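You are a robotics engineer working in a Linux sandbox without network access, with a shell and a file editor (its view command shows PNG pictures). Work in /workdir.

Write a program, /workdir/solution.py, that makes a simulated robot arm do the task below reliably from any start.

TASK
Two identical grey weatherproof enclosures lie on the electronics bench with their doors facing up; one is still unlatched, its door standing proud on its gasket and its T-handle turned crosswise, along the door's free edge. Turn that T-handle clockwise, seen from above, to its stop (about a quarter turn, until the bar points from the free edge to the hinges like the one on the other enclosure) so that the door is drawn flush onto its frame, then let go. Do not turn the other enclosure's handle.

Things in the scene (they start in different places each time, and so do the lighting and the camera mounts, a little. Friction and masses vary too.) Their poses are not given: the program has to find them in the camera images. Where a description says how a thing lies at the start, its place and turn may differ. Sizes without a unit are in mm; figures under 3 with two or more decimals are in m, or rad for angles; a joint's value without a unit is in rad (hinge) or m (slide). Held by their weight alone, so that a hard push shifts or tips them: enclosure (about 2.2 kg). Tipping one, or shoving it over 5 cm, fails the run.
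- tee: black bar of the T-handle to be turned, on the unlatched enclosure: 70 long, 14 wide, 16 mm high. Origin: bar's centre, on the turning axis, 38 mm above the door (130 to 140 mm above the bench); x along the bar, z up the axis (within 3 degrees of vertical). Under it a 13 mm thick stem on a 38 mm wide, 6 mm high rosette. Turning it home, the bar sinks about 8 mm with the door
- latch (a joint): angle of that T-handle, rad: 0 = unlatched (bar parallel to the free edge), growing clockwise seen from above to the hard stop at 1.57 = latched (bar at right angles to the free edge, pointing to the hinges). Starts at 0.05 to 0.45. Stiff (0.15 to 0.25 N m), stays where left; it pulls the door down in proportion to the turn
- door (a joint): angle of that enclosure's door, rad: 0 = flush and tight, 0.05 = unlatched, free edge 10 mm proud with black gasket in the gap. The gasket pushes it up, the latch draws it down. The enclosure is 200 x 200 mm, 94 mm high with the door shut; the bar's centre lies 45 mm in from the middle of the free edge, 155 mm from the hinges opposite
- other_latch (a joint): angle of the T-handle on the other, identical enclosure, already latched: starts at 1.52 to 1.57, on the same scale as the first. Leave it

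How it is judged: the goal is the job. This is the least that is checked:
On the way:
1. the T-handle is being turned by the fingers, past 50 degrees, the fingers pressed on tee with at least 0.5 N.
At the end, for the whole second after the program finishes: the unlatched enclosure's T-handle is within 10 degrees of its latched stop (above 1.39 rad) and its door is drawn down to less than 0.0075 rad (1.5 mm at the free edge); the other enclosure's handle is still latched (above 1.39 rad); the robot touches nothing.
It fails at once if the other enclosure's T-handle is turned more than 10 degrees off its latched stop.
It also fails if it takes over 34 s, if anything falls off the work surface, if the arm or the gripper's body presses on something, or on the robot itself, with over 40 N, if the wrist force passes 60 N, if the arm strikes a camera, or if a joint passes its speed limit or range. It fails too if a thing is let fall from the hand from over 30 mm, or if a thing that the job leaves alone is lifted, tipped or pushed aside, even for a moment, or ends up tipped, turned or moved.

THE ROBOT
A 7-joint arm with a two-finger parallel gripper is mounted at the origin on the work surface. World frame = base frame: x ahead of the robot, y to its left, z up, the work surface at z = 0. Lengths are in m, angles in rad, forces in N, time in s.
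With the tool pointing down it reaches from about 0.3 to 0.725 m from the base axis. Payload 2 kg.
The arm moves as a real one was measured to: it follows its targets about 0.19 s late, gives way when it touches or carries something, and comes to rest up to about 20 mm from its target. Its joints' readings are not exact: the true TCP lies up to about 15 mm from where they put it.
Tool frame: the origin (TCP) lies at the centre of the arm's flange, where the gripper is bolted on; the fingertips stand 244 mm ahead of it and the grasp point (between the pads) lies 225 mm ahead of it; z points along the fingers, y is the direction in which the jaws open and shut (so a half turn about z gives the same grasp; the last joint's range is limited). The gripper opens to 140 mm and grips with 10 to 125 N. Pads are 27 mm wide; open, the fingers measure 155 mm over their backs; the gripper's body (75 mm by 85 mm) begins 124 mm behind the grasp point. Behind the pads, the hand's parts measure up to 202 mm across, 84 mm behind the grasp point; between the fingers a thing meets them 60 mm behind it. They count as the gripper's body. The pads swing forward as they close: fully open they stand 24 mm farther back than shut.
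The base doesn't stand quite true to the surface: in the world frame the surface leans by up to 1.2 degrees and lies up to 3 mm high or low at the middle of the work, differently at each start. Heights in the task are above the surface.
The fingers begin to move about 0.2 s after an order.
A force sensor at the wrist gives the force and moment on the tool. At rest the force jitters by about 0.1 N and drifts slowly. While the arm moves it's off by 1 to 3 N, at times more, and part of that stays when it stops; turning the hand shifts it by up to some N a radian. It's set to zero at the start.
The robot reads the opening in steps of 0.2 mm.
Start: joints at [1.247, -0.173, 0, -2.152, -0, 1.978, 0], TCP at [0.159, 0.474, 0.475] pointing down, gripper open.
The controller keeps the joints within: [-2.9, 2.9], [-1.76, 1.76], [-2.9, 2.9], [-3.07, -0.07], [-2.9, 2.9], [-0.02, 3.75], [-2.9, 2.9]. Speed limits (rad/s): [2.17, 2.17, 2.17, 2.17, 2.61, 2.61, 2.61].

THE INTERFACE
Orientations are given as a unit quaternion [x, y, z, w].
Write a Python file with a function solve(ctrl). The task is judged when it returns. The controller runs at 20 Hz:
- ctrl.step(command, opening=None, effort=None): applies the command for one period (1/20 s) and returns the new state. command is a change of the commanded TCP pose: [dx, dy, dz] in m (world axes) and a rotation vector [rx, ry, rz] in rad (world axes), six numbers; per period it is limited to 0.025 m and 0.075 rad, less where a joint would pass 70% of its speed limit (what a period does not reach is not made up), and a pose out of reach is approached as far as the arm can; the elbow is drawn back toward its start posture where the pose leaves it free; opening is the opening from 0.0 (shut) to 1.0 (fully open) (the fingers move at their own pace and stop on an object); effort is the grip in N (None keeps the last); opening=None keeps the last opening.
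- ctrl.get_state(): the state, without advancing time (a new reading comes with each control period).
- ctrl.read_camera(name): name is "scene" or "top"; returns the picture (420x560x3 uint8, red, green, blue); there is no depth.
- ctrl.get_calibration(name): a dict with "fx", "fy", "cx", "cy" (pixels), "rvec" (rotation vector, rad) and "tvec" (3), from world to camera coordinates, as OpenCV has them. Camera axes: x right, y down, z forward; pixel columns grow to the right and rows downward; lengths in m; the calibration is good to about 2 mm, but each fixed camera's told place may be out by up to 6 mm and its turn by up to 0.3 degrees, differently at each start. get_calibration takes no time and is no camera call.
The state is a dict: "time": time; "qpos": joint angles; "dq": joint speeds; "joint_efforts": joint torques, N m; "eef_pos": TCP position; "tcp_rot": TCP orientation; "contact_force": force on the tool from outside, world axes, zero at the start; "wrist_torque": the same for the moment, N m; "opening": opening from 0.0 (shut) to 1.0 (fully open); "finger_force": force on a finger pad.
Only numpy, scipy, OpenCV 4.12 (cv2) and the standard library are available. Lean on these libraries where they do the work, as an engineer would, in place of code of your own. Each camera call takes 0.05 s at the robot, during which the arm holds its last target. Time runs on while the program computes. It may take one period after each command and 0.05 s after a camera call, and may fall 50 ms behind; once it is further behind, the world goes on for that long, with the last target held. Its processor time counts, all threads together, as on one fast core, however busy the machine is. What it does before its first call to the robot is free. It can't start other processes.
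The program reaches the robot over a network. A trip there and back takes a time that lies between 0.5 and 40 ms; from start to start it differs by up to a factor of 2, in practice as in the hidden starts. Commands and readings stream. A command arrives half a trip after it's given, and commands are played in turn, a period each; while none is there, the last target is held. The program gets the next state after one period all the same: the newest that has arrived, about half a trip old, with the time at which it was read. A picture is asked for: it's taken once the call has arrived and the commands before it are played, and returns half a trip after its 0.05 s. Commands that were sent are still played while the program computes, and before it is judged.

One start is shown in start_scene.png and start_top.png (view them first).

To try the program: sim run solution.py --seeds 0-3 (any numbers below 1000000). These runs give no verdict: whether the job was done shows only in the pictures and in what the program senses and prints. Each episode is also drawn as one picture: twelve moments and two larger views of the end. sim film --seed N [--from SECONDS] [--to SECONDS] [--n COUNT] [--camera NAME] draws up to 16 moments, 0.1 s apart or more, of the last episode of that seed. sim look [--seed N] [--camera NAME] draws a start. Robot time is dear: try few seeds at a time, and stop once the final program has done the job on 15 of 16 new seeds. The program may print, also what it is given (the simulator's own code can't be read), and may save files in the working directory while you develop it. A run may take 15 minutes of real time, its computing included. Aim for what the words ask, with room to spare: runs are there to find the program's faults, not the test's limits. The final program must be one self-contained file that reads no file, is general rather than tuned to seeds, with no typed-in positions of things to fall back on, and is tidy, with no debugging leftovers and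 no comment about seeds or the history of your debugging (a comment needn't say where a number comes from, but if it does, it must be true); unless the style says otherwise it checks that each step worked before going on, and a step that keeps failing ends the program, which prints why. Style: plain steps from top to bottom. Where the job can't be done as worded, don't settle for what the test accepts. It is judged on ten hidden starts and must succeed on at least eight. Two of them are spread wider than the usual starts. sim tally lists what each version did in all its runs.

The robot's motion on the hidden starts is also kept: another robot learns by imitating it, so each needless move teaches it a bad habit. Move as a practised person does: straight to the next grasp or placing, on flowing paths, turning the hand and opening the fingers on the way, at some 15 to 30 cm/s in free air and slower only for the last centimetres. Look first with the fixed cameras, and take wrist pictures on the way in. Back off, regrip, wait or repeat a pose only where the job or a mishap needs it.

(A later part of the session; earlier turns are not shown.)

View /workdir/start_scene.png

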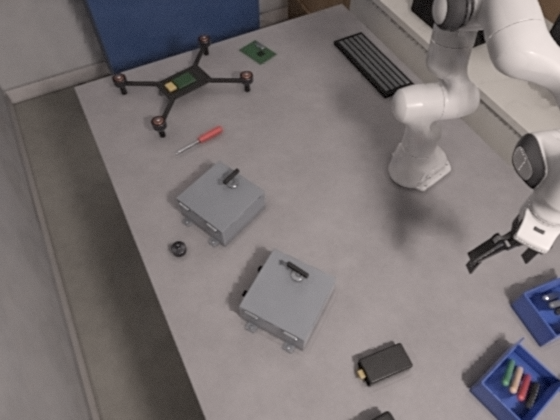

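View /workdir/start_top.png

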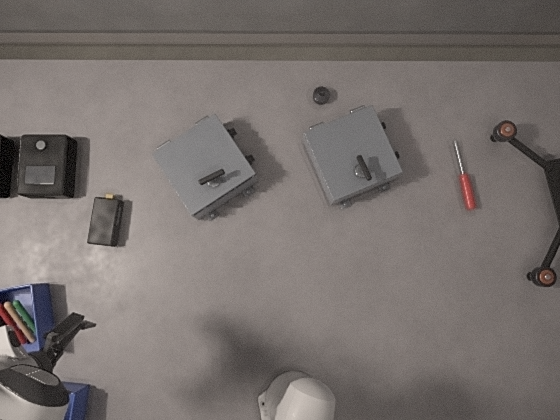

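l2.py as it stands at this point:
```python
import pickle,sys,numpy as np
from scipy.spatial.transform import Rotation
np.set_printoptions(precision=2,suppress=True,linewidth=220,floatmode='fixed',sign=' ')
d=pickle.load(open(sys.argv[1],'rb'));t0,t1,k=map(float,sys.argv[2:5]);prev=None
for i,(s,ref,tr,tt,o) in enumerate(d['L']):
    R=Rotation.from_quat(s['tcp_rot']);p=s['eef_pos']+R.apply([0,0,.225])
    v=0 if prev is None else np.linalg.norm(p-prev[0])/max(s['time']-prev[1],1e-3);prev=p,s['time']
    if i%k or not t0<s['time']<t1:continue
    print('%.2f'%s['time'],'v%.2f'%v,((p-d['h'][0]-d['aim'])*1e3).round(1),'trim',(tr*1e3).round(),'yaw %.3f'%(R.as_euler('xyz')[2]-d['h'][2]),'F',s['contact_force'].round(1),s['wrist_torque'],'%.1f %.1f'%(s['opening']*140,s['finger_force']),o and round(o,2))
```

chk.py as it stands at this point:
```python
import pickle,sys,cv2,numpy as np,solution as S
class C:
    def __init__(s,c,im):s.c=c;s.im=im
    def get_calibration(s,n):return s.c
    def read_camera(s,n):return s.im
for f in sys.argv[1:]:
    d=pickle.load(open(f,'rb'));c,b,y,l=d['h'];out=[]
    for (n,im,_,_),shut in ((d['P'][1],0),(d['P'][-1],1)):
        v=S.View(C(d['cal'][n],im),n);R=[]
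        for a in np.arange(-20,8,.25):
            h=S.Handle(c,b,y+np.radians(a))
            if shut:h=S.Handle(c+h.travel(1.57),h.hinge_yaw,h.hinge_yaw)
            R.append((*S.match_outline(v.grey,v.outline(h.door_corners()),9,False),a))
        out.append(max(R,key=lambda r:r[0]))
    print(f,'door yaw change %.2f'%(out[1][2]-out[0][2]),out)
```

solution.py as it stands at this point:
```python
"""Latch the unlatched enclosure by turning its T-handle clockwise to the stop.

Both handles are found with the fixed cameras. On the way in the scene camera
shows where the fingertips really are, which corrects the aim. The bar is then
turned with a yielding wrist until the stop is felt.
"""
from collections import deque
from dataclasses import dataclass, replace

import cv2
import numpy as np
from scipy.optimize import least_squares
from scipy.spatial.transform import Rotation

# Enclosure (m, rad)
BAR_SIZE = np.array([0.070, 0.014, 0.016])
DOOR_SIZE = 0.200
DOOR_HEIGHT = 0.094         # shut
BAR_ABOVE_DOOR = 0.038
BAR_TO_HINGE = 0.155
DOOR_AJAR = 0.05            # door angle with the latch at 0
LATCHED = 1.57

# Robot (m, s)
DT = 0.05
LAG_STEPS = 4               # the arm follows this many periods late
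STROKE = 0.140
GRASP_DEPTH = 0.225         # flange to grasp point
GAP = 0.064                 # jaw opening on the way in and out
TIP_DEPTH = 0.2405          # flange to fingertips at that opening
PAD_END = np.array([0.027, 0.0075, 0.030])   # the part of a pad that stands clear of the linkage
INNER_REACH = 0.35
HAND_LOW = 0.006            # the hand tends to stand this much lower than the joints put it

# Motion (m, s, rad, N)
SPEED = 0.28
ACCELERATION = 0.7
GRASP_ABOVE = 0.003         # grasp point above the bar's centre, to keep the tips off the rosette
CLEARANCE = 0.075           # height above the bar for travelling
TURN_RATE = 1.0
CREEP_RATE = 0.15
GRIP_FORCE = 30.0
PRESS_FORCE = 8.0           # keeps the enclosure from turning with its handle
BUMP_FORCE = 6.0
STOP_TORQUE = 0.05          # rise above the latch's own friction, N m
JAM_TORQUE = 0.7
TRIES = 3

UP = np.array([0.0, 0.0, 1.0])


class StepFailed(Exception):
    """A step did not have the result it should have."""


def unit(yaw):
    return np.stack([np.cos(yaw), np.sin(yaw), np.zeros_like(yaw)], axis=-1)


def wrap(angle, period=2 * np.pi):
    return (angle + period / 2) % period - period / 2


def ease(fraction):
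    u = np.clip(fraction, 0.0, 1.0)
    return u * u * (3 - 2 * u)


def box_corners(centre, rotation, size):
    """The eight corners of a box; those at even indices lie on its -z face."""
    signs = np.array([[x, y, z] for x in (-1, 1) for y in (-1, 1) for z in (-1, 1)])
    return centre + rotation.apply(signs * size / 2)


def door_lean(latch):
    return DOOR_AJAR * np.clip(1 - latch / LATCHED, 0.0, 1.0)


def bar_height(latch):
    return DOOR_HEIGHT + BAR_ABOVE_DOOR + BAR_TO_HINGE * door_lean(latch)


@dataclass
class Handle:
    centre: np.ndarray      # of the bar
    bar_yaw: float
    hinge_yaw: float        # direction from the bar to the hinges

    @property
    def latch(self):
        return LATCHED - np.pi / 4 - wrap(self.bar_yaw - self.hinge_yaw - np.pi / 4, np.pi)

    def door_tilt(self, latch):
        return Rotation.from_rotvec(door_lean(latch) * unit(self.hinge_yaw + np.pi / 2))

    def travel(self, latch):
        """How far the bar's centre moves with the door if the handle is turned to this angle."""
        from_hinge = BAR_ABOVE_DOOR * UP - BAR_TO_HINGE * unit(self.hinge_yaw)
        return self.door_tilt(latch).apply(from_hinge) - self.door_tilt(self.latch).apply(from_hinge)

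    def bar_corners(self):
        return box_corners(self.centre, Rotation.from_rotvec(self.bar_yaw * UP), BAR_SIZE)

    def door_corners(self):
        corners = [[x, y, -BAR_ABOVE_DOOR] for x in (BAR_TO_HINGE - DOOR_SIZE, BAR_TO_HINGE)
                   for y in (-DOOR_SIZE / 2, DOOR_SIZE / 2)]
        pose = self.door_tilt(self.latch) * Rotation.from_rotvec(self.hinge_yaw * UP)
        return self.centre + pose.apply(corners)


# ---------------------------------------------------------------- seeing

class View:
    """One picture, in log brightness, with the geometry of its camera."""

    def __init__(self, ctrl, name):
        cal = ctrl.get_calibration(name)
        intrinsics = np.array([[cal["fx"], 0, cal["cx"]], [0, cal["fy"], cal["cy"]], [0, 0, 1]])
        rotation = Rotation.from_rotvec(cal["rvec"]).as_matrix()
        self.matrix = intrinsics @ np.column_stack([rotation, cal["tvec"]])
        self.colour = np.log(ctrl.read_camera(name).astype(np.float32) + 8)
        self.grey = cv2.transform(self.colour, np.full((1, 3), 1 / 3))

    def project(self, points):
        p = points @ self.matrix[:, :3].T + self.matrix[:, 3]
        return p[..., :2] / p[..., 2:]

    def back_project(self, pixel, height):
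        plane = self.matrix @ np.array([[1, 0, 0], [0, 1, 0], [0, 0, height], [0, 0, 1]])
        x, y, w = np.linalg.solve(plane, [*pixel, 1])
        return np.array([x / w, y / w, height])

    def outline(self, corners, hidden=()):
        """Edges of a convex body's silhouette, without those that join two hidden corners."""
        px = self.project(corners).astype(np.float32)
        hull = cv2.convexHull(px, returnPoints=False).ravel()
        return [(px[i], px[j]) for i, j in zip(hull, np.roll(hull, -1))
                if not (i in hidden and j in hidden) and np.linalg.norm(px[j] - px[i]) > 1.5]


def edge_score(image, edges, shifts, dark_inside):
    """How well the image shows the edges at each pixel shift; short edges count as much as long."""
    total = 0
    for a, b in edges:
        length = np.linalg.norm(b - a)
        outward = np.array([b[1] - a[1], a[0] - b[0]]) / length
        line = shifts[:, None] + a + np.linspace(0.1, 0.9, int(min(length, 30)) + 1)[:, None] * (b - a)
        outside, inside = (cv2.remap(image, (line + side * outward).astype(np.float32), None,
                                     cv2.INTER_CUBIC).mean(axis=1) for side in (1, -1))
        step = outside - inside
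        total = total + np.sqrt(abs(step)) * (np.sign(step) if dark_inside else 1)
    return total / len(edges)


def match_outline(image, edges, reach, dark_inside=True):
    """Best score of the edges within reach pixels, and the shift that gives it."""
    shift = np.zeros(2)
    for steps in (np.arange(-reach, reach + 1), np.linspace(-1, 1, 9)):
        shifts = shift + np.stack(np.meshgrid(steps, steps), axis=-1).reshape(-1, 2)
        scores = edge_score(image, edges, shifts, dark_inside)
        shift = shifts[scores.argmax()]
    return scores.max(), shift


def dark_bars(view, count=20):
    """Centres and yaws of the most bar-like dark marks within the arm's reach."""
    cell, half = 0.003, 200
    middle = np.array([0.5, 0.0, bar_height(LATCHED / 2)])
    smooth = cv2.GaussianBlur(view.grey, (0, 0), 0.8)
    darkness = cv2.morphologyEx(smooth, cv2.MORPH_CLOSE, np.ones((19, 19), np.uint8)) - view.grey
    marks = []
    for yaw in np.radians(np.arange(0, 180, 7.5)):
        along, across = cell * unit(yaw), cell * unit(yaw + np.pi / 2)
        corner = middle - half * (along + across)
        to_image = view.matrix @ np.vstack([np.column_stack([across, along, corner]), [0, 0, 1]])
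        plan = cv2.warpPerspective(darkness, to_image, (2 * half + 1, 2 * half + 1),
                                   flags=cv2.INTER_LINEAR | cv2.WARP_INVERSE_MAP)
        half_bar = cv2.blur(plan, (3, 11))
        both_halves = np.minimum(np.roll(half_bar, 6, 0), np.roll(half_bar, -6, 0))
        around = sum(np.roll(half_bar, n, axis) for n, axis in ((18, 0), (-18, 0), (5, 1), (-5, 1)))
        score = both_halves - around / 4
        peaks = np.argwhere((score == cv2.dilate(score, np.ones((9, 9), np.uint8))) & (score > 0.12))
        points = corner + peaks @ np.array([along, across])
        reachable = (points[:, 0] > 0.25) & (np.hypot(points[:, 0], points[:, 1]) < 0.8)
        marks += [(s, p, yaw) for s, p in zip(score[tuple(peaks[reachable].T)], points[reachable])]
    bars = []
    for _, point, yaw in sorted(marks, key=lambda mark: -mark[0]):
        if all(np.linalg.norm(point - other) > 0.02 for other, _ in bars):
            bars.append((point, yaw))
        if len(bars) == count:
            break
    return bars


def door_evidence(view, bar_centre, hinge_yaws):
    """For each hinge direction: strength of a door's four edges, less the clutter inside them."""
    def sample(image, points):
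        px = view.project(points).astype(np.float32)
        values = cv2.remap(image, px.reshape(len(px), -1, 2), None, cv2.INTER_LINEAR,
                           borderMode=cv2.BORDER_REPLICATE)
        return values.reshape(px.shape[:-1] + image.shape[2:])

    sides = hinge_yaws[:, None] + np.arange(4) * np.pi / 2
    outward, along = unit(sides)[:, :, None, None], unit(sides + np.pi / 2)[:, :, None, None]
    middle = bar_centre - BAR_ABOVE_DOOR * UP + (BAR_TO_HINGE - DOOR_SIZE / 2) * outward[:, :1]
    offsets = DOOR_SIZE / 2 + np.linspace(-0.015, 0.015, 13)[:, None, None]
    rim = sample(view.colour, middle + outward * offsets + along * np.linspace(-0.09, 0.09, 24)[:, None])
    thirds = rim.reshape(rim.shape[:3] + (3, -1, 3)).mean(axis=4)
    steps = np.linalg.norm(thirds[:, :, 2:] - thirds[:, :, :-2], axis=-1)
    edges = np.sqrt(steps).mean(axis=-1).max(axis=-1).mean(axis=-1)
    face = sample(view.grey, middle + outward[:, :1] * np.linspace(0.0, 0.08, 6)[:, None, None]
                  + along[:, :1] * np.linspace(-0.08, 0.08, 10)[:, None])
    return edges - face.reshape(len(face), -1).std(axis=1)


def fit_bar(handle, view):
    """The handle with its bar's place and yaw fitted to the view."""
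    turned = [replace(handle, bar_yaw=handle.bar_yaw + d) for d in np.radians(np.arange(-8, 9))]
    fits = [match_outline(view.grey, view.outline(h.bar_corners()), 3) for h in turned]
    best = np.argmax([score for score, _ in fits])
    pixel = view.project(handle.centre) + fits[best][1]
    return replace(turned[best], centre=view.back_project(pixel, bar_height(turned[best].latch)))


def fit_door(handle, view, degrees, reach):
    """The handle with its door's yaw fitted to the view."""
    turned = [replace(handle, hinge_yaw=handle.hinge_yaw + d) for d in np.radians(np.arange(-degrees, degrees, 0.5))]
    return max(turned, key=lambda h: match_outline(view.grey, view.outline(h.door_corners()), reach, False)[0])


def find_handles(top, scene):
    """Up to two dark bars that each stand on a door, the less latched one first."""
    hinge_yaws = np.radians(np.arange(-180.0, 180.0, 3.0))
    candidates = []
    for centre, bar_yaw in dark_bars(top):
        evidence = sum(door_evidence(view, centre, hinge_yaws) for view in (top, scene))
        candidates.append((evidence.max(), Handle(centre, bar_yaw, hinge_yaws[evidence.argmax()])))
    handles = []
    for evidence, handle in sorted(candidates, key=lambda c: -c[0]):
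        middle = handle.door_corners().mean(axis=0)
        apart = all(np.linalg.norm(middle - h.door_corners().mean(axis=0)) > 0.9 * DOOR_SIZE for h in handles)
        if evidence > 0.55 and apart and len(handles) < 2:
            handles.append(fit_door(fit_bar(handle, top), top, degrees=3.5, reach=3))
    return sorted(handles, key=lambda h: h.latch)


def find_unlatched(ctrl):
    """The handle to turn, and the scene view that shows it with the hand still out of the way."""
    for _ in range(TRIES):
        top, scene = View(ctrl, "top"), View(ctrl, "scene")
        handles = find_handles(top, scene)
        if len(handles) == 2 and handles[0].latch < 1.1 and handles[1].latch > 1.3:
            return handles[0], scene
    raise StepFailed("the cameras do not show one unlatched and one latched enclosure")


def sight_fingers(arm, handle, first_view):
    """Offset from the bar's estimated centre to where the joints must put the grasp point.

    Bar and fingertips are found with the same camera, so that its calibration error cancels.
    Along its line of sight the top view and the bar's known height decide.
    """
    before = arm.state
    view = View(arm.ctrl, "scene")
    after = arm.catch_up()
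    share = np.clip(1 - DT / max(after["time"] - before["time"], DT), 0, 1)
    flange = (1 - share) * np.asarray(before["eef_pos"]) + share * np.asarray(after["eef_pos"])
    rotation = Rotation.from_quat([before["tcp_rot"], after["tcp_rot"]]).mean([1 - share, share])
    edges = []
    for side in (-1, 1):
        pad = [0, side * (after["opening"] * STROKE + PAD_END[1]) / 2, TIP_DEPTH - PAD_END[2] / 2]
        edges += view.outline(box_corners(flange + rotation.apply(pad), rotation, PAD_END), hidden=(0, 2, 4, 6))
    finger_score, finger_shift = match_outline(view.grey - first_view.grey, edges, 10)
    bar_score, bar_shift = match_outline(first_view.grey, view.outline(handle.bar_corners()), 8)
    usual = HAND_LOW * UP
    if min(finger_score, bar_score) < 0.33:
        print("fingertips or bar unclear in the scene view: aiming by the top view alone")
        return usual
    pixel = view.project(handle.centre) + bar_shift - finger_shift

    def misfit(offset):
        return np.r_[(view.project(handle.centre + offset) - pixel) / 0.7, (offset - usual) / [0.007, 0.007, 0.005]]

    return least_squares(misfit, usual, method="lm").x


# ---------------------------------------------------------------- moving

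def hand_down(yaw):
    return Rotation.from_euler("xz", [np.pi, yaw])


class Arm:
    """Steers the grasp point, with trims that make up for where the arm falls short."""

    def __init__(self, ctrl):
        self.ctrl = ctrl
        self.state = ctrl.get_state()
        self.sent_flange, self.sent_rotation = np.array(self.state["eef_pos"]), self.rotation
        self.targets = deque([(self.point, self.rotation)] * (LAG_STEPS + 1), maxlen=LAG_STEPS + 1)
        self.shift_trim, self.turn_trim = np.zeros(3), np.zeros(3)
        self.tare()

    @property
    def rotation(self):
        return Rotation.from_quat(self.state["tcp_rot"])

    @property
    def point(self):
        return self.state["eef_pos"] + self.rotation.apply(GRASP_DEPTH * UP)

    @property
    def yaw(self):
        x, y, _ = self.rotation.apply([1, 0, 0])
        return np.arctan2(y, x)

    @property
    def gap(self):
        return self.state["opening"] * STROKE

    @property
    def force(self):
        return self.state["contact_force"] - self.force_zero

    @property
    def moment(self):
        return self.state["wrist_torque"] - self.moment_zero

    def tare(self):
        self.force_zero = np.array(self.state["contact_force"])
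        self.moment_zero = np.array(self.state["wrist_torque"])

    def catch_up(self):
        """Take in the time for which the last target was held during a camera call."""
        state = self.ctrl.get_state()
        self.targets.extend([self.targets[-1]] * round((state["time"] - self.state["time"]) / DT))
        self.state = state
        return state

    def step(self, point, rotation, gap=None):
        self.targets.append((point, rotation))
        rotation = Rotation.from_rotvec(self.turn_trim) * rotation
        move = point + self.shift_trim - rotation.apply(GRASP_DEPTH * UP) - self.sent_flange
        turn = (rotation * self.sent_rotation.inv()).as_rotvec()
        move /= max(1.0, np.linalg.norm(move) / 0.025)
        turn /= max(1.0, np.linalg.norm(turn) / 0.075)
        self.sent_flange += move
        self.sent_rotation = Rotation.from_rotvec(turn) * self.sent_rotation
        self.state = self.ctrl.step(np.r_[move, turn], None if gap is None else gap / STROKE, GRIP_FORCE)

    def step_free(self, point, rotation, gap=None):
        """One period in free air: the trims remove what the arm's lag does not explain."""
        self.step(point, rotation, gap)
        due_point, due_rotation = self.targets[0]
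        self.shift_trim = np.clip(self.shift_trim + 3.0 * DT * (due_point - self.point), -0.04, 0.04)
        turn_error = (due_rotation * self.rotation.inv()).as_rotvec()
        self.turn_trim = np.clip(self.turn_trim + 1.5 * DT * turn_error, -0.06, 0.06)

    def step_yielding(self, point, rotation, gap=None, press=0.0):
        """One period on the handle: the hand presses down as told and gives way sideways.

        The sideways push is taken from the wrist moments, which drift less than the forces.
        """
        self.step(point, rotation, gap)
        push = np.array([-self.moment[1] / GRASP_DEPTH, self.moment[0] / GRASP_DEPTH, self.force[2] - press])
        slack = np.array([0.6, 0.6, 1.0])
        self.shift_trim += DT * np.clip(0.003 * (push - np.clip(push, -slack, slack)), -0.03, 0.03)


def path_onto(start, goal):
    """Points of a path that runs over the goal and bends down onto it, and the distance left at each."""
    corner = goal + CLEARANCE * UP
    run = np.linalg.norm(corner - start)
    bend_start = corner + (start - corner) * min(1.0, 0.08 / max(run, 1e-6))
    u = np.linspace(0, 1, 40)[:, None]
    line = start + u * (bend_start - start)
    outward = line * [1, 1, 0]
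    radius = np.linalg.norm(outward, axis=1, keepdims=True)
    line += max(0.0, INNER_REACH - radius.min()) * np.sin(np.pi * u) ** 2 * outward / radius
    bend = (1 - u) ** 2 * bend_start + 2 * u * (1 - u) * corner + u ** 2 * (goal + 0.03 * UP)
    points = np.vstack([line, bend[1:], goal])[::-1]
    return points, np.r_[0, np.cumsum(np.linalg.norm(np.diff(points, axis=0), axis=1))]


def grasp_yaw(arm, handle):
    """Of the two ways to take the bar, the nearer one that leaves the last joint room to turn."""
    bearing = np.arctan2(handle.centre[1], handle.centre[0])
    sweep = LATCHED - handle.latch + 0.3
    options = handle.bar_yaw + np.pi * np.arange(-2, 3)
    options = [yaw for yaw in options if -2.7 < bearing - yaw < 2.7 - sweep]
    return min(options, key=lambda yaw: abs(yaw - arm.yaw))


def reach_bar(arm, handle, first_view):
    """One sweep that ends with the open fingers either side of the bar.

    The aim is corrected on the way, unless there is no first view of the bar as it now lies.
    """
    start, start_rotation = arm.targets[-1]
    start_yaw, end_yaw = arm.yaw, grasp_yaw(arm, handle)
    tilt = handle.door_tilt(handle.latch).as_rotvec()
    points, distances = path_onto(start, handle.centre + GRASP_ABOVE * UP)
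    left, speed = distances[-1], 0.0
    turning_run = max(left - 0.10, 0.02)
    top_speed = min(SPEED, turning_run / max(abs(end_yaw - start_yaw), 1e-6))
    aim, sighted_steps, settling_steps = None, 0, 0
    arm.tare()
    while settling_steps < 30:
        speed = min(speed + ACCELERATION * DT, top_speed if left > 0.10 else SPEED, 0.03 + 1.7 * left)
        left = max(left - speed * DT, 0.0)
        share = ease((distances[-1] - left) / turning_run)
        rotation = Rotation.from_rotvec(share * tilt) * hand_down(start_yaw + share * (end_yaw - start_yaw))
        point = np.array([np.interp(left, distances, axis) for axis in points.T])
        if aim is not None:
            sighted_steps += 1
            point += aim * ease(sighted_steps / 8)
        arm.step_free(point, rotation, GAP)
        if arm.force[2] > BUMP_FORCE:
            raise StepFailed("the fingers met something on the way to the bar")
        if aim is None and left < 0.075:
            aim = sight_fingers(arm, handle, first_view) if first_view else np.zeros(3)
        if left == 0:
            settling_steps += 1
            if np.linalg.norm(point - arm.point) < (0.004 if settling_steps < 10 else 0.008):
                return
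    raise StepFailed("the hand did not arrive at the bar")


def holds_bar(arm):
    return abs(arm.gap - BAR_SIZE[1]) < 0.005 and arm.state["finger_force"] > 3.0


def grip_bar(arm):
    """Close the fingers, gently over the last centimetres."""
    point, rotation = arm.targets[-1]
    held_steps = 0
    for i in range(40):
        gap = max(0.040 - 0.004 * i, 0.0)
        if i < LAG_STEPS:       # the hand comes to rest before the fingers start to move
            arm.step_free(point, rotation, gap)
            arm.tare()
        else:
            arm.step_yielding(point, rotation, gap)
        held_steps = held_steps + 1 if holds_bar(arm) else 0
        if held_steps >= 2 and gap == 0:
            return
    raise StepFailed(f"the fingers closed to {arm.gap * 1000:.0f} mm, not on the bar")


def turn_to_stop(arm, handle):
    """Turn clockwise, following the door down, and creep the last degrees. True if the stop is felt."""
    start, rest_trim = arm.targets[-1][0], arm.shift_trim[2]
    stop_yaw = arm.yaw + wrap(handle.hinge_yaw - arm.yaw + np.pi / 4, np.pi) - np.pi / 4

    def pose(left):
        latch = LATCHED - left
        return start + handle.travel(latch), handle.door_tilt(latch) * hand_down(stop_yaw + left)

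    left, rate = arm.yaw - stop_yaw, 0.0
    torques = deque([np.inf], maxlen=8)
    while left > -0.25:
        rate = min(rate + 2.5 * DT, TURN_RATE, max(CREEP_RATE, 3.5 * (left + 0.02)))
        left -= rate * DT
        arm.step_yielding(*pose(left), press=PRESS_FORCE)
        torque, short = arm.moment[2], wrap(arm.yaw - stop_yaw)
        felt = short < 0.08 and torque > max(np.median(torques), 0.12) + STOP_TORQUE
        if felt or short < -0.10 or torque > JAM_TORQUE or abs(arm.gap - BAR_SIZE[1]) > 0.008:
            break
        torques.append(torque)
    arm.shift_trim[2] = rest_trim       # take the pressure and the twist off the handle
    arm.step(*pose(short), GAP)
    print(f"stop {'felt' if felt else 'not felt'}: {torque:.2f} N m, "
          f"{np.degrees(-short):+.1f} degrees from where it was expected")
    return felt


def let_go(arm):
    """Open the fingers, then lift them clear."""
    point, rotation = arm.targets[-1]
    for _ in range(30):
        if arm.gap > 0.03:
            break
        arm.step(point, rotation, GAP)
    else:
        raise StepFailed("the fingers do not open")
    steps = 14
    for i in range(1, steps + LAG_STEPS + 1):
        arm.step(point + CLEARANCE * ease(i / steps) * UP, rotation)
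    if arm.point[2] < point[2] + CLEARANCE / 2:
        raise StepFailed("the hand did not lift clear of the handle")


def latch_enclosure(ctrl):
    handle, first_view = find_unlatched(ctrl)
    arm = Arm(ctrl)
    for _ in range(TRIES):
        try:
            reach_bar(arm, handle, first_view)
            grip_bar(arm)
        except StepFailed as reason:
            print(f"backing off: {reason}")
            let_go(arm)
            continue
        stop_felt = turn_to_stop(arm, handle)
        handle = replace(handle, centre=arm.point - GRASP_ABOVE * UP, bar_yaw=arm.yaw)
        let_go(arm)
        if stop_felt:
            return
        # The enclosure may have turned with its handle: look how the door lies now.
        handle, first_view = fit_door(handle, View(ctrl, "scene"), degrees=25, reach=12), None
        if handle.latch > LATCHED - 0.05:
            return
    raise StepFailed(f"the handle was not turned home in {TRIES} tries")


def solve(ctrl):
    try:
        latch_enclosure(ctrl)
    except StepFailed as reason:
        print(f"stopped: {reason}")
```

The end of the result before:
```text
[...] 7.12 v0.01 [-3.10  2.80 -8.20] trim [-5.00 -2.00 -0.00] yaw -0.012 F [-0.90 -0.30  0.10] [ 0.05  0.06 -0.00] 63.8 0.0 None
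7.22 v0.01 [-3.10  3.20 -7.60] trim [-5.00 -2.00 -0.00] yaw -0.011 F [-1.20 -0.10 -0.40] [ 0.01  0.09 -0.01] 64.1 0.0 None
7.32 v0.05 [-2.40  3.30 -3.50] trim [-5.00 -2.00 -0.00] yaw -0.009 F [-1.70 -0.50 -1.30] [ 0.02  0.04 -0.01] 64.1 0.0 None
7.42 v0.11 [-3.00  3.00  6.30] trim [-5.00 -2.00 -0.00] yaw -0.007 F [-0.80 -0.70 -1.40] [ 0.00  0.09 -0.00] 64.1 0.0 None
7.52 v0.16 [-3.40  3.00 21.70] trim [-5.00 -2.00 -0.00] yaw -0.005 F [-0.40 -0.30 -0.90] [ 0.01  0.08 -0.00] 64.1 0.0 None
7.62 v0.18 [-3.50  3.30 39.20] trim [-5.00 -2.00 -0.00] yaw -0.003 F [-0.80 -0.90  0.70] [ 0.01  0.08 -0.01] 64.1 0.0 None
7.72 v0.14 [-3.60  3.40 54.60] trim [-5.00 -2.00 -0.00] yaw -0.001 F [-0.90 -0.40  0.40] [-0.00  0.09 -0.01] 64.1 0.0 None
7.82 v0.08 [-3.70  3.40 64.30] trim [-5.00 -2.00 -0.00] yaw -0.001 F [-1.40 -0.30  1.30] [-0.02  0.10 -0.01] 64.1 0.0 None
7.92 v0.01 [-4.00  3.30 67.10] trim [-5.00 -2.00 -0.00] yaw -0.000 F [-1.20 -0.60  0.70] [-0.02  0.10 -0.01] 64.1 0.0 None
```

```bash
cd /workdir; python3 - <<'E'
s=open('solution.py').read()
def rep(a,b):
    global s
    assert s.count(a)==1,a
    s=s.replace(a,b)
rep('''HAND_LOW = 0.006            # the hand tends to stand this much lower than the joints put it
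''','''USUAL_AIM = np.array([0.006, -0.003, 0.008])  # where the joints put the hand less where it is, on average
''')
rep('''def match_outline(image, edges, reach, dark_inside=True):
    """Best score of the edges within reach pixels, and the shift that gives it."""
    shift = np.zeros(2)
''','''def match_outline(image, edges, reach, dark_inside=True, shift=(0.0, 0.0)):
    """Best score of the edges within reach pixels of the given shift, and the shift that gives it."""
''')
a=s.index('    finger_score, finger_shift =');b=s.index('# ---------------------------------------------------------------- moving')
s=s[:a]+'''    bar_score, bar_shift = match_outline(first_view.grey, view.outline(handle.bar_corners()), 8)
    bar_pixel = view.project(handle.centre) + bar_shift
    usual_shift = bar_pixel - view.project(handle.centre + USUAL_AIM)
    finger_score, finger_shift = match_outline(view.grey - first_view.grey, edges, 7, shift=usual_shift)
    if min(finger_score, bar_score) < 0.33:
        print("fingertips or bar unclear in the scene view: aiming by the top view alone")
        return USUAL_AIM

    def misfit(aim):
        in_picture = view.project(handle.centre + aim) + finger_shift - bar_pixel
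        return np.r_[in_picture / 0.7, (aim - USUAL_AIM) / [0.007, 0.007, 0.005]]

    return least_squares(misfit, USUAL_AIM, method="lm").x


'''+s[b:]
rep('''"""Up to two dark bars that each stand on a door, the less latched one first."""''','''"""Up to two dark bars that each stand on a door, the clearer one first."""''')
rep('evidence > 0.55','evidence > 0.65')
rep('    return sorted(handles, key=lambda h: h.latch)','    return handles')
rep('''        handles = find_handles(top, scene)
        if len(handles) == 2 and handles[0].latch < 1.1 and handles[1].latch > 1.3:
            return handles[0], scene
    raise StepFailed("the cameras do not show one unlatched and one latched enclosure")''','''        for handle in find_handles(top, scene):
            if -0.2 < handle.latch < 1.1:
                return handle, scene
    raise StepFailed("the cameras show no unlatched enclosure")''')
rep('''        x, y, _ = self.rotation.apply([1, 0, 0])
        return np.arctan2(y, x)''','''        """The hand's yaw, counted on past a half turn as the joints count it."""
        x, y, _ = self.rotation.apply([1, 0, 0])
        q = self.state["qpos"]
        rough = q[0] + q[2] - q[6]
        return rough + wrap(np.arctan2(y, x) - rough)''')
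rep('''    start_yaw, end_yaw = arm.yaw, grasp_yaw(arm, handle)
    tilt = handle.door_tilt(handle.latch).as_rotvec()
''','''    end_rotation = handle.door_tilt(handle.latch) * hand_down(grasp_yaw(arm, handle))
    turn = (end_rotation * start_rotation.inv()).as_rotvec()
''')
rep('turning_run / max(abs(end_yaw - start_yaw), 1e-6)','TURN_RATE * turning_run / max(np.linalg.norm(turn), 1e-6)')
rep('''        share = ease((distances[-1] - left) / turning_run)
        rotation = Rotation.from_rotvec(share * tilt) * hand_down(start_yaw + share * (end_yaw - start_yaw))
''','''        rotation = Rotation.from_rotvec(ease((distances[-1] - left) / turning_run) * turn) * start_rotation
''')
rep("short = arm.moment[2], wrap(arm.yaw - stop_yaw)","short = arm.moment[2], arm.yaw - stop_yaw")
open('solution.py','w').write(s)
t=open('tail.py').read()
t=t.replace("dark_inside=True):\n    r=_mo(image,edges,reach,dark_inside)\n    if reach>3:","dark_inside=True,shift=(0.,0.)):\n    r=_mo(image,edges,reach,dark_inside,shift)\n    if 3<reach<10:")
open('tail.py','w').write(t)
E
rm data/run_*
# fault 1: first aim lands a finger on the bar; fault 2: the first turn is cut short
cat > fault.py <<'E'
_sf2=sight_fingers; _tt=turn_to_stop; N=[0,0]
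def sight_fingers(arm,h,v):
    r=_sf2(arm,h,v); N[0]+=1
    return r+0.035*unit(h.bar_yaw+np.pi/2) if N[0]==1 else r
def turn_to_stop(arm,h):
    N[1]+=1
    return _tt(arm,replace(h,hinge_yaw=h.hinge_yaw+0.6) if N[1]==1 else h)
E
(cat solution.py; echo TOUCH=False; cat tail.py fault.py) > dev.py; sim run dev.py --seeds 8-9
```

```text
seed 8: ran (14.89 s, 0.9 s of it while the program computed)
  peaks (forces smoothed over 0.04 s; joint_speed as a share of its limit): {'wrist_N': 11.28, 'joint_speed': 0.38}
  printed:
      bar [0.47  0.192 0.139] hinge 19 latch 0.24
      match 8 0.54 [-1.    0.25]
      match 7 0.80 [1.71092431 0.01129502]
      aim [ 9.1 -0.6  6.9]
    stop not felt: 0.08 N m, +6.1 degrees from where it was expected
    stop felt: 0.32 N m, +0.9 degrees from where it was expected
      done at 13.5833
seed 9: ran (16.33 s, 0.94 s of it while the program computed)
  peaks (forces smoothed over 0.04 s; joint_speed as a share of its limit): {'wrist_N': 14.15, 'joint_speed': 0.35}
  printed:
      bar [ 0.48  -0.193  0.139] hinge 18 latch 0.22
      match 8 0.57 [3.5 0. ]
      match 7 0.73 [4.19227078 3.6520129 ]
      aim [-0.3 -5.8 10.3]
    stop not felt: 0.20 N m, +5.9 degrees from where it was expected
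    stop felt: 0.29 N m, +2.2 degrees from where it was expected
      done at 15.025
seed 8 drawn, picture: /workdir/pics/film_26_8.png
seed 9 drawn, picture: /workdir/pics/film_26_9.png
2 run
```

```bash
cd /workdir; ls data | grep run; python3 l2.py data/run_47*_19*.pkl 2.6 8.5 2 | cut -c1-170
```

View /workdir/pics/film_26_8.png

```text
run_469_191.pkl
run_479_-192.pkl
Traceback (most recent call last):
  File "/workdir/l2.py", line 4, in <module>
    d=pickle.load(open(sys.argv[1],'rb'));t0,t1,k=map(float,sys.argv[2:5]);prev=None
                  ~~~~^^^^^^^^^^^^^^^^^^
FileNotFoundError: [Errno 2] No such file or directory: 'data/run_47*_19*.pkl'
```

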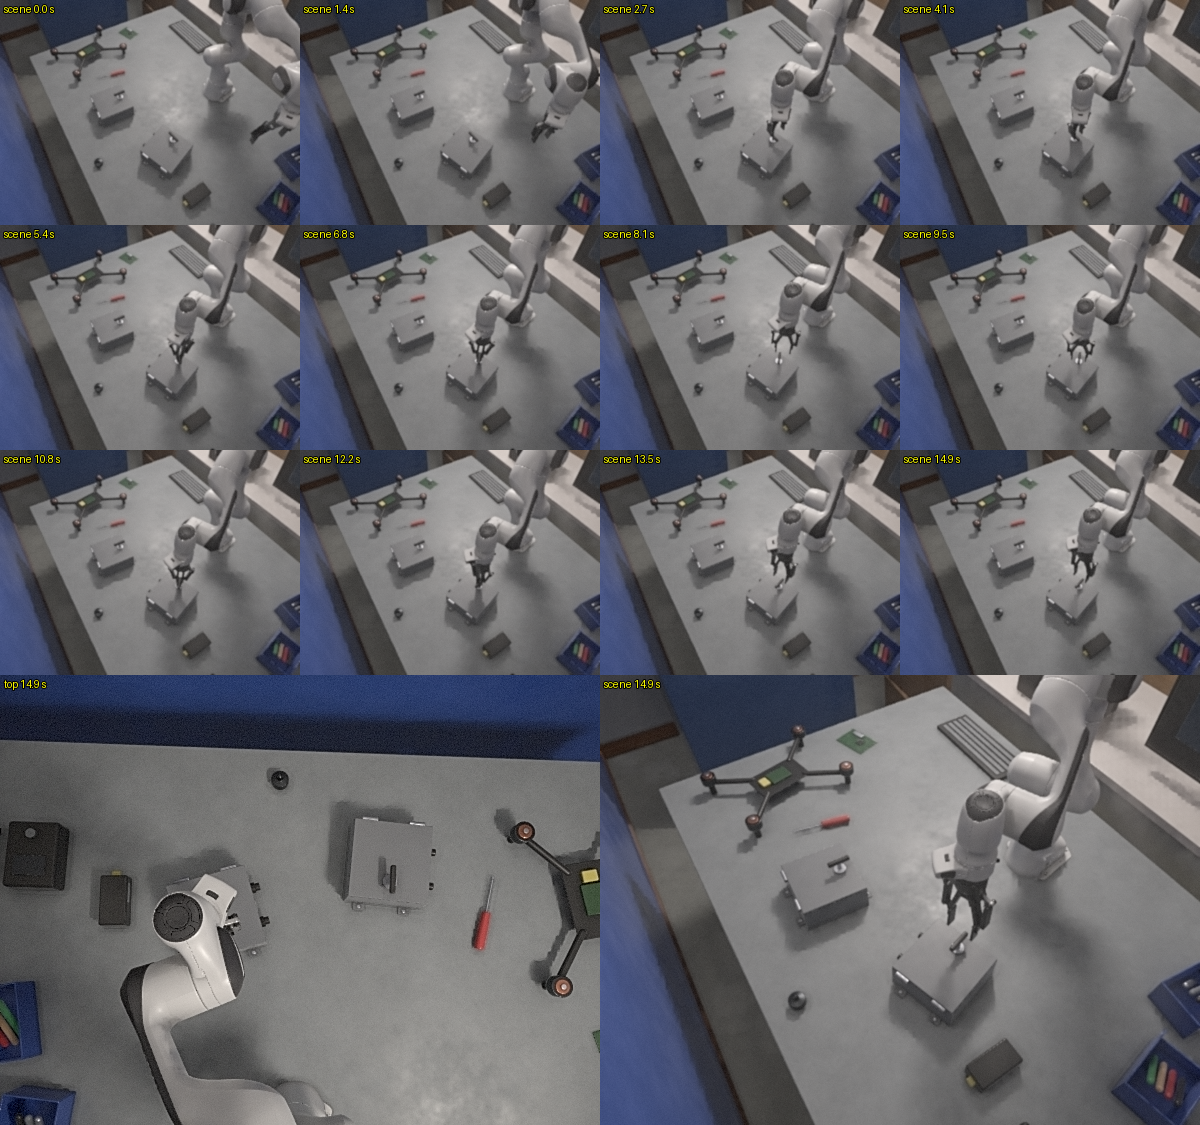

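```bash
cd /workdir; python3 l2.py data/run_469_191.pkl 2.6 8 2 | cut -c1-170; python3 chk.py data/run_*
```

```text
2.66 v0.10 [-19.70   5.50  53.00] trim [ 12.00   5.00   1.00] yaw 1.335 F [ 1.70 -0.10  0.20] [ 0.01 -0.19  0.01] 64.1 0.0 0.46
2.76 v0.08 [-17.40   2.00  46.00] trim [ 12.00   6.00   2.00] yaw 1.335 F [ 1.10 -0.30 -0.10] [-0.01 -0.19  0.02] 64.1 0.0 0.46
2.86 v0.07 [-18.60   0.40  39.90] trim [ 11.00   6.00   2.00] yaw 1.334 F [ 1.50 -0.70  0.20] [ 0.00 -0.17  0.01] 64.1 0.0 0.46
2.96 v0.07 [-22.10   0.50  33.50] trim [ 8.00  5.00  2.00] yaw 1.336 F [ 1.20 -0.10 -0.30] [ 0.04 -0.11  0.02] 64.1 0.0 0.46
3.06 v0.08 [-25.50   0.80  26.80] trim [ 5.00  4.00  2.00] yaw 1.336 F [ 0.30 -0.20  0.40] [ 0.05 -0.11  0.02] 64.1 0.0 0.46
3.16 v0.06 [-27.20   0.50  20.40] trim [ 2.00  3.00  1.00] yaw 1.335 F [ 2.00  0.70  0.80] [ 0.10 -0.48  0.01] 64.1 0.5 0.46
3.26 v0.05 [-27.60  -0.10  15.50] trim [-0.00  2.00  1.00] yaw 1.332 F [ 2.70  0.20  1.00] [ 0.14 -0.67  0.01] 64.1 0.8 0.46
3.36 v0.04 [-27.80  -0.80  11.30] trim [-2.00  1.00 -0.00] yaw 1.329 F [ 3.30  0.30  1.30] [ 0.16 -0.84  0.00] 64.1 1.0 0.46
3.46 v0.03 [-28.00  -1.40   7.90] trim [-5.00  0.00 -1.00] yaw 1.327 F [ 3.20  0.70  1.90] [ 0.20 -1.01 -0.00] 64.1 1.3 0.46
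3.56 v0.02 [-28.10  -1.80   6.00] trim [-7.00 -0.00 -2.00] yaw 1.326 F [ 3.90  0.50  2.40] [ 0.23 -1.14  0.00] 64.1 1.5 0.46
3.66 v0.01 [-28.20  -2.00   5.10] trim [-9.00 -0.00 -3.00] yaw 1.326 F [ 4.50  0.40  2.70] [ 0.22 -1.27 -0.01] 64.1 1.7 0.46
3.76 v0.00 [-28.20  -2.00   4.60] trim [-11.00  -1.00  -3.00] yaw 1.325 F [ 5.10  0.70  2.80] [ 0.22 -1.44 -0.01] 64.1 1.9 0.46
3.86 v0.00 [-28.30  -2.10   4.50] trim [-13.00  -1.00  -4.00] yaw 1.325 F [ 6.00  0.60  2.80] [ 0.25 -1.66 -0.02] 64.1 2.2 0.29
3.96 v0.01 [-29.00  -2.20   4.50] trim [-15.00  -1.00  -4.00] yaw 1.325 F [ 5.50  0.90  3.30] [ 0.20 -1.56 -0.01] 64.1 2.1 0.23
4.06 v0.03 [-28.30  -1.90   4.90] trim [-16.00  -2.00  -5.00] yaw 1.324 F [ 7.80  2.00  3.60] [ 0.60 -2.39 -0.05] 56.3 3.0 0.17
4.16 v0.01 [-27.60  -1.70   6.10] trim [-15.00  -1.00  -5.00] yaw 1.324 F [ 1.90 -0.20  2.10] [-0.06 -0.19  0.00] 33.1 0.0 0.11
4.26 v0.05 [-31.80  -2.00   3.10] trim [-17.00  -2.00  -5.00] yaw 1.324 F [ 1.60 -0.50  1.40] [-0.16 -0.14  0.03] 24.4 0.2 0.06
4.36 v0.02 [-33.70  -1.90   1.20] trim [-19.00  -2.00  -5.00] yaw 1.325 F [ 1.90 -0.30  1.50] [-0.05 -0.20  0.01] 16.4 0.2 0.0
4.46 v0.01 [-35.10  -2.10   1.10] trim [-20.00  -2.00  -5.00] yaw 1.325 F [ 4.30  0.10  3.50] [ 0.05 -1.07 -0.05] 12.8 32.0 0.0
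4.56 v0.01 [-36.20  -2.20   1.10] trim [-20.00  -2.00  -6.00] yaw 1.325 F [ 5.90  0.60  2.30] [ 0.07 -1.65 -0.06] 12.8 31.9 None
4.66 v0.01 [-37.50  -2.10   1.10] trim [-20.00  -2.00  -9.00] yaw 1.327 F [ 5.30 -0.10  4.00] [-0.14 -1.35 -0.09] 12.8 32.1 None
4.76 v0.01 [-38.90  -2.20   1.10] trim [-20.00  -3.00 -10.00] yaw 1.319 F [ 4.90  1.00  4.60] [ 0.08 -1.13  0.15] 12.8 32.2 None
4.86 v0.01 [-40.20  -2.10   0.90] trim [-21.00  -3.00 -12.00] yaw 1.285 F [ 4.80  1.00  6.40] [ 0.04 -0.95  0.17] 12.8 32.3 None
4.96 v0.00 [-40.60  -2.10   0.60] trim [-21.00  -3.00 -13.00] yaw 1.222 F [ 3.80  1.50  7.30] [ 0.04 -0.88  0.16] 12.8 32.5 None
5.06 v0.00 [-40.80  -2.20   0.20] trim [-22.00  -3.00 -14.00] yaw 1.139 F [ 4.00  0.90  8.00] [ 0.05 -0.80  0.17] 12.8 32.5 None
5.16 v0.00 [-40.90  -2.20  -0.30] trim [-23.00  -3.00 -15.00] yaw 1.046 F [ 4.50  1.00  8.30] [-0.02 -0.81  0.16] 12.8 32.6 None
5.26 v0.00 [-41.00  -2.30  -0.70] trim [-24.00  -3.00 -16.00] yaw 0.949 F [ 4.10  1.70  7.80] [ 0.09 -0.93  0.16] 12.8 32.6 None
5.36 v0.00 [-41.10  -2.30  -1.20] trim [-24.00  -3.00 -16.00] yaw 0.862 F [ 3.50  0.80  9.00] [-0.08 -0.88  0.13] 12.8 32.7 None
5.46 v0.00 [-41.20  -2.30  -1.50] trim [-25.00  -3.00 -17.00] yaw 0.793 F [ 4.20  1.60  9.30] [-0.09 -0.95  0.10] 12.8 32.6 None
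5.56 v0.00 [-41.30  -2.30  -1.70] trim [-26.00  -3.00 -17.00] yaw 0.742 F [ 3.90  1.60  9.00] [-0.09 -1.00  0.10] 12.8 32.7 None
5.66 v0.00 [-41.40  -2.30  -1.90] trim [-26.00  -3.00 -17.00] yaw 0.706 F [ 3.90  1.40  9.30] [-0.03 -1.04  0.09] 12.8 32.7 None
5.76 v0.00 [-41.40  -2.40  -2.10] trim [-27.00  -3.00 -18.00] yaw 0.681 F [ 4.10  1.40  9.30] [-0.02 -1.09  0.09] 12.8 32.7 None
5.86 v0.00 [-41.40  -2.40  -2.20] trim [-27.00  -3.00 -18.00] yaw 0.661 F [ 4.50  1.50  9.50] [-0.00 -1.13  0.09] 12.8 32.7 None
5.96 v0.00 [-41.50  -2.40  -2.30] trim [-27.00  -4.00 -18.00] yaw 0.644 F [ 4.50  1.60  9.70] [ 0.02 -1.16  0.08] 12.8 32.7 None
6.06 v0.00 [-41.50  -2.40  -2.30] trim [-28.00  -4.00 -18.00] yaw 0.629 F [ 4.40  1.30  9.50] [-0.00 -1.21  0.09] 12.8 32.7 None
6.16 v0.00 [-41.50  -2.40  -2.40] trim [-28.00  -4.00 -19.00] yaw 0.613 F [ 4.90  1.50  9.40] [ 0.02 -1.25  0.09] 12.8 32.7 None
6.26 v0.00 [-41.60  -2.40  -2.50] trim [-28.00  -4.00 -19.00] yaw 0.598 F [ 4.70  1.70  9.80] [ 0.01 -1.25  0.09] 12.8 32.7 None
6.36 v0.00 [-41.60  -2.40  -2.50] trim [-28.00  -4.00 -19.00] yaw 0.583 F [ 4.90  2.20  9.60] [-0.00 -1.26  0.08] 12.8 32.7 None
6.46 v0.00 [-41.60  -2.40  -2.60] trim [-28.00  -4.00 -19.00] yaw 0.568 F [ 5.00  2.00  9.50] [ 0.00 -1.27  0.08] 12.8 32.7 None
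6.56 v0.00 [-41.60  -2.50  -2.70] trim [-29.00  -4.00 -20.00] yaw 0.553 F [ 4.80  1.90  9.60] [-0.01 -1.29  0.08] 12.8 32.7 None
6.66 v0.00 [-41.60  -2.50  -2.80] trim [-29.00  -4.00 -20.00] yaw 0.538 F [ 4.40  1.80  9.80] [ 0.01 -1.29  0.08] 12.8 32.7 None
6.76 v0.00 [-41.70  -2.50  -2.90] trim [-29.00  -4.00 -20.00] yaw 0.523 F [ 4.80  2.20  9.90] [ 0.00 -1.30  0.08] 12.8 32.7 None
6.86 v0.00 [-41.70  -2.50  -2.90] trim [-29.00  -4.00 -20.00] yaw 0.508 F [ 4.60  1.70  9.70] [-0.00 -1.32  0.08] 12.8 32.7 None
6.96 v0.00 [-41.70  -2.50  -3.00] trim [-29.00  -4.00 -20.00] yaw 0.493 F [ 4.80  2.20  9.90] [-0.00 -1.33  0.07] 12.8 32.7 None
7.06 v0.00 [-41.70  -2.50  -3.00] trim [-29.00  -4.00  -5.00] yaw 0.480 F [ 5.20  2.50  7.50] [ 0.05 -1.51  0.01] 12.8 32.6 0.46
7.16 v0.01 [-42.30  -2.40  -2.80] trim [-29.00  -4.00  -5.00] yaw 0.483 F [ 3.70  1.10  3.20] [-0.36 -1.00 -0.16] 12.8 32.1 0.46
7.26 v0.09 [-47.90  -3.90  -5.70] trim [-29.00  -4.00  -5.00] yaw 0.488 F [-0.60  0.60 -0.80] [-0.09  0.09 -0.02] 32.8 0.0 0.46
7.36 v0.06 [-53.70  -5.00  -9.90] trim [-29.00  -4.00  -5.00] yaw 0.492 F [-1.00  0.60 -0.40] [-0.07  0.12 -0.01] 57.9 0.0 None
7.46 v0.02 [-56.40  -5.30 -11.60] trim [-29.00  -4.00  -5.00] yaw 0.494 F [-0.70  0.70 -0.40] [-0.06  0.07 -0.01] 64.1 0.0 None
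7.56 v0.04 [-58.20  -5.70  -9.30] trim [-29.00  -4.00  -5.00] yaw 0.494 F [-0.30  1.20 -0.70] [-0.04  0.01 -0.03] 64.1 0.0 None
7.66 v0.09 [-60.40  -6.30  -1.80] trim [-29.00  -4.00  -5.00] yaw 0.495 F [-0.90  1.50 -1.50] [-0.06  0.04 -0.02] 64.1 0.0 None
7.76 v0.15 [-61.20  -6.40  11.70] trim [-29.00  -4.00  -5.00] yaw 0.495 F [-0.50  1.70 -0.70] [-0.05  0.03 -0.02] 64.1 0.0 None
7.86 v0.17 [-61.10  -6.20  28.70] trim [-29.00  -4.00  -5.00] yaw 0.496 F [-0.60  1.30 -0.20] [-0.05  0.02 -0.01] 64.1 0.0 None
7.96 v0.16 [-60.70  -6.00  45.30] trim [-29.00  -4.00  -5.00] yaw 0.496 F [-1.00  1.00  0.70] [-0.05  0.03 -0.02] 64.1 0.0 None
data/run_469_191.pkl door yaw change -0.50 [(np.float32(0.43349373), array([-3.25,  3.5 ]), np.float64(0.0)), (np.float32(0.43489078), array([ 7.75, -4.75]), np.float64(-0.5))]
data/run_479_-192.pkl door yaw change -0.50 [(np.float32(0.4375524), array([0.75, 2.5 ]), np.float64(0.25)), (np.float32(0.358162), array([-0.75,  7.  ]), np.float64(-0.25))]
```

```bash
cd /workdir; python3 - <<'E'
s=open('solution.py').read()
def rep(a,b):
    global s
    assert s.count(a)==1,a
    s=s.replace(a,b)
rep("BUMP_FORCE = 6.0\n","BUMP_FORCE = np.array([2.5, 2.5, 5.0])\n")
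a=s.index('    @property\n    def force');b=s.index('    def catch_up')
s=s[:a]+'''    @property
    def wrench(self):
        return np.r_[self.state["contact_force"], self.state["wrist_torque"]] - self.wrench_zero

    @property
    def push(self):
        """Force on the fingers; its sideways part comes from the wrist moments, which drift less."""
        _, _, force_z, moment_x, moment_y, _ = self.wrench
        return np.array([-moment_y / GRASP_DEPTH, moment_x / GRASP_DEPTH, force_z])

    def tare(self):
        """Let the sensor's zero follow its reading; only while the hand is free."""
        self.wrench_zero += 0.3 * self.wrench

'''+s[b:]
rep('''np.zeros(3), np.zeros(3)
        self.tare()
''','''np.zeros(3), np.zeros(3)
        self.wrench_zero = np.zeros(6)
''')
rep('''gives way sideways.

        The sideways push is taken from the wrist moments, which drift less than the forces.
        """''','''gives way sideways."""''')
rep("push = np.array([-self.moment[1] / GRASP_DEPTH, self.moment[0] / GRASP_DEPTH, self.force[2] - press])","push = self.push - press * UP")
rep("    arm.tare()\n    while settling","    while settling")
rep('''        if arm.force[2] > BUMP_FORCE:
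''','''        if left > CLEARANCE / 2:
            arm.tare()
        if np.any(abs(arm.push) > BUMP_FORCE):
''')
rep("            arm.tare()\n        else:","        else:")
rep("arm.moment[2]","arm.wrench[5]")
open('solution.py','w').write(s)
E
rm data/run_*; sed -i '/^def turn_to_stop/,$d' fault.py
(cat solution.py; echo TOUCH=False; cat tail.py fault.py) > dev.py; sim run dev.py --seeds 8-9 | grep -v drawn; python3 chk.py data/run_*; python3 l2.py data/run_469_191.pkl 2.9 7.4 3 | cut -c1-170
```

```text
seed 8: ran (11.52 s, 0.53 s of it while the program computed)
  peaks (forces smoothed over 0.04 s; joint_speed as a share of its limit): {'wrist_N': 7.12, 'joint_speed': 0.38}
  printed:
      bar [0.47  0.192 0.139] hinge 19 latch 0.24
      match 8 0.54 [-1.    0.25]
      match 7 0.80 [1.71092431 0.01129502]
      aim [ 9.1 -0.6  6.9]
    backing off: the fingers met something on the way to the bar
      match 8 0.54 [-1.    0.25]
      match 7 0.82 [0.96092431 0.26129502]
      aim [ 7.2 -0.1  7.1]
    stop felt: 0.35 N m, +1.0 degrees from where it was expected
      done at 10.2167
seed 9: ran (12.77 s, 0.57 s of it while the program computed)
  peaks (forces smoothed over 0.04 s; joint_speed as a share of its limit): {'wrist_N': 6.92, 'joint_speed': 0.37}
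  printed:
      bar [ 0.48  -0.193  0.139] hinge 18 latch 0.22
      match 8 0.57 [3.5 0. ]
      match 7 0.73 [4.19227078 3.6520129 ]
      aim [-0.3 -5.8 10.3]
    backing off: the fingers met something on the way to the bar
      match 8 0.57 [3.5 0. ]
      match 7 0.81 [3.19227078 3.1520129 ]
      aim [-2.2 -3.3  9.7]
    stop felt: 0.40 N m, +1.1 degrees from where it was expected
      done at 11.4583
2 run
data/run_469_191.pkl door yaw change 0.25 [(np.float32(0.43349373), array([-3.25,  3.5 ]), np.float64(0.0)), (np.float32(0.43869337), array([-3.5,  3. ]), np.float64(0.25))]
data/run_479_-192.pkl door yaw change -0.25 [(np.float32(0.4375524), array([0.75, 2.5 ]), np.float64(0.25)), (np.float32(0.44928253), array([ 3.75, -0.75]), np.float64(0.0))]
3.01 v0.08 [-21.90   0.20  29.90] trim [ 6.00  5.00  2.00] yaw 1.336 F [ 0.90 -0.30  0.10] [ 0.06 -0.12  0.02] 64.1 0.0 0.46
3.16 v0.06 [-25.30  -0.00  20.20] trim [ 2.00  3.00  1.00] yaw 1.335 F [ 2.00  0.70  0.80] [ 0.10 -0.48  0.01] 64.1 0.5 0.46
3.31 v0.04 [-25.80  -1.00  13.00] trim [-1.00  1.00  0.00] yaw 1.330 F [ 2.90  0.30  1.20] [ 0.15 -0.76  0.01] 64.1 0.9 0.46
3.46 v0.03 [-26.00  -2.00   7.80] trim [-2.00  1.00 -0.00] yaw 1.327 F [ 3.10  0.70  1.70] [ 0.24 -1.02 -0.00] 64.1 1.3 None
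3.61 v0.00 [-25.90  -2.10   7.50] trim [-2.00  1.00 -0.00] yaw 1.327 F [ 3.60  0.50 -3.00] [ 0.17 -0.96  0.00] 64.1 1.5 None
3.76 v0.06 [-25.80  -1.70  13.20] trim [-2.00  1.00 -0.00] yaw 1.327 F [ 4.40  0.20 -4.50] [ 0.10 -1.20 -0.02] 64.1 1.8 None
3.91 v0.16 [-27.50  -1.30  32.70] trim [-2.00  1.00 -0.00] yaw 1.327 F [ 2.00 -0.40 -1.00] [-0.06 -0.12  0.01] 64.1 0.0 None
4.06 v0.16 [-31.20  -0.30  58.10] trim [-2.00  1.00 -0.00] yaw 1.331 F [ 0.30  0.50  0.50] [-0.00 -0.06  0.00] 64.1 0.0 None
4.21 v0.06 [-32.40  -0.20  72.20] trim [-2.00  1.00 -0.00] yaw 1.332 F [ 0.30 -0.00  0.80] [-0.03 -0.06  0.01] 64.1 0.0 None
4.36 v0.01 [-32.90  -1.20  73.50] trim [-3.00  0.00  1.00] yaw 1.331 F [ 0.90  0.10 -0.20] [-0.03 -0.04  0.01] 64.1 0.0 0.46
4.57 v0.03 [-29.90  -3.10  70.90] trim [-2.00 -1.00  3.00] yaw 1.327 F [ 0.50 -0.10  0.70] [-0.02 -0.06  0.02] 64.1 0.0 0.46
4.72 v0.08 [-25.30  -5.20  62.20] trim [ 2.00  0.00  3.00] yaw 1.326 F [ 0.40 -0.30  0.30] [-0.05 -0.06  0.01] 64.1 0.0 0.46
4.87 v0.11 [-16.90  -4.70  49.10] trim [ 7.00  2.00  2.00] yaw 1.326 F [ 1.00 -0.10  0.80] [-0.02 -0.11  0.02] 64.1 0.0 0.46
5.02 v0.11 [-7.10 -2.90 35.10] trim [ 11.00   4.00   1.00] yaw 1.326 F [ 1.00 -0.60  0.10] [-0.01 -0.16  0.02] 64.1 0.0 0.46
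5.17 v0.09 [-0.10 -0.80 22.20] trim [ 13.00   5.00   1.00] yaw 1.326 F [ 1.30 -0.20 -0.10] [ 0.02 -0.17  0.01] 64.1 0.0 0.46
5.32 v0.06 [  3.30   0.60  12.20] trim [ 13.00   5.00   2.00] yaw 1.327 F [ 0.80 -0.30 -0.40] [ 0.02 -0.16  0.02] 64.1 0.0 0.46
5.47 v0.03 [ 5.20  1.60  6.80] trim [ 11.00   5.00   3.00] yaw 1.327 F [ 1.10  0.20 -0.20] [ 0.01 -0.15  0.01] 64.1 0.0 0.46
5.62 v0.00 [ 6.20  1.90  5.20] trim [ 8.00  4.00  3.00] yaw 1.327 F [ 0.90  0.20 -0.30] [ 0.02 -0.14  0.02] 64.1 0.0 0.46
5.77 v0.00 [ 6.50  2.00  5.00] trim [ 6.00  3.00  2.00] yaw 1.327 F [ 0.90  0.00 -0.10] [ 0.02 -0.15  0.01] 64.1 0.0 0.46
5.92 v0.02 [ 5.80  1.70  3.20] trim [ 3.00  2.00  1.00] yaw 1.327 F [ 0.80 -0.30  0.40] [ 0.01 -0.13  0.01] 64.1 0.0 0.29
6.07 v0.02 [ 4.30  1.20  0.30] trim [ 0.00  2.00  1.00] yaw 1.327 F [ 0.60 -0.50 -0.10] [ 0.01 -0.14  0.02] 64.1 0.0 0.2
6.22 v0.01 [ 2.50  0.70 -1.20] trim [-0.00  1.00  2.00] yaw 1.327 F [ 0.80 -0.30 -0.20] [ 0.01 -0.14  0.02] 33.1 0.0 0.11
6.37 v0.01 [ 1.10  0.40 -0.60] trim [-0.00  1.00  2.00] yaw 1.327 F [ 1.10  0.10 -0.10] [ 0.01 -0.13  0.01] 20.3 0.0 0.03
6.52 v0.00 [-0.80  0.20 -0.10] trim [-0.00  1.00  1.00] yaw 1.326 F [ 0.70 -0.30 -0.20] [ 0.04 -0.10 -0.06] 12.8 31.5 0.0
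6.67 v0.00 [-0.80  0.20 -0.10] trim [-0.00  1.00 -1.00] yaw 1.326 F [ 0.50 -0.40  0.20] [-0.05 -0.05 -0.05] 12.8 31.5 None
6.82 v0.00 [-0.80  0.20 -0.20] trim [-0.00  1.00 -4.00] yaw 1.320 F [-0.40 -0.30  2.60] [-0.10  0.28  0.20] 12.8 31.8 None
6.97 v0.00 [-0.80  0.20 -0.50] trim [-1.00  1.00 -6.00] yaw 1.261 F [-1.00 -0.30  4.70] [-0.29  0.39  0.21] 12.8 32.0 None
7.12 v0.00 [-0.80  0.10 -1.10] trim [-2.00  1.00 -7.00] yaw 1.141 F [-1.30  0.10  5.40] [-0.39  0.42  0.22] 12.8 32.0 None
7.27 v0.00 [-0.90  0.10 -1.80] trim [-2.00  1.00 -8.00] yaw 0.999 F [-1.00 -0.80  4.90] [-0.41  0.41  0.21] 12.8 32.1 None
```

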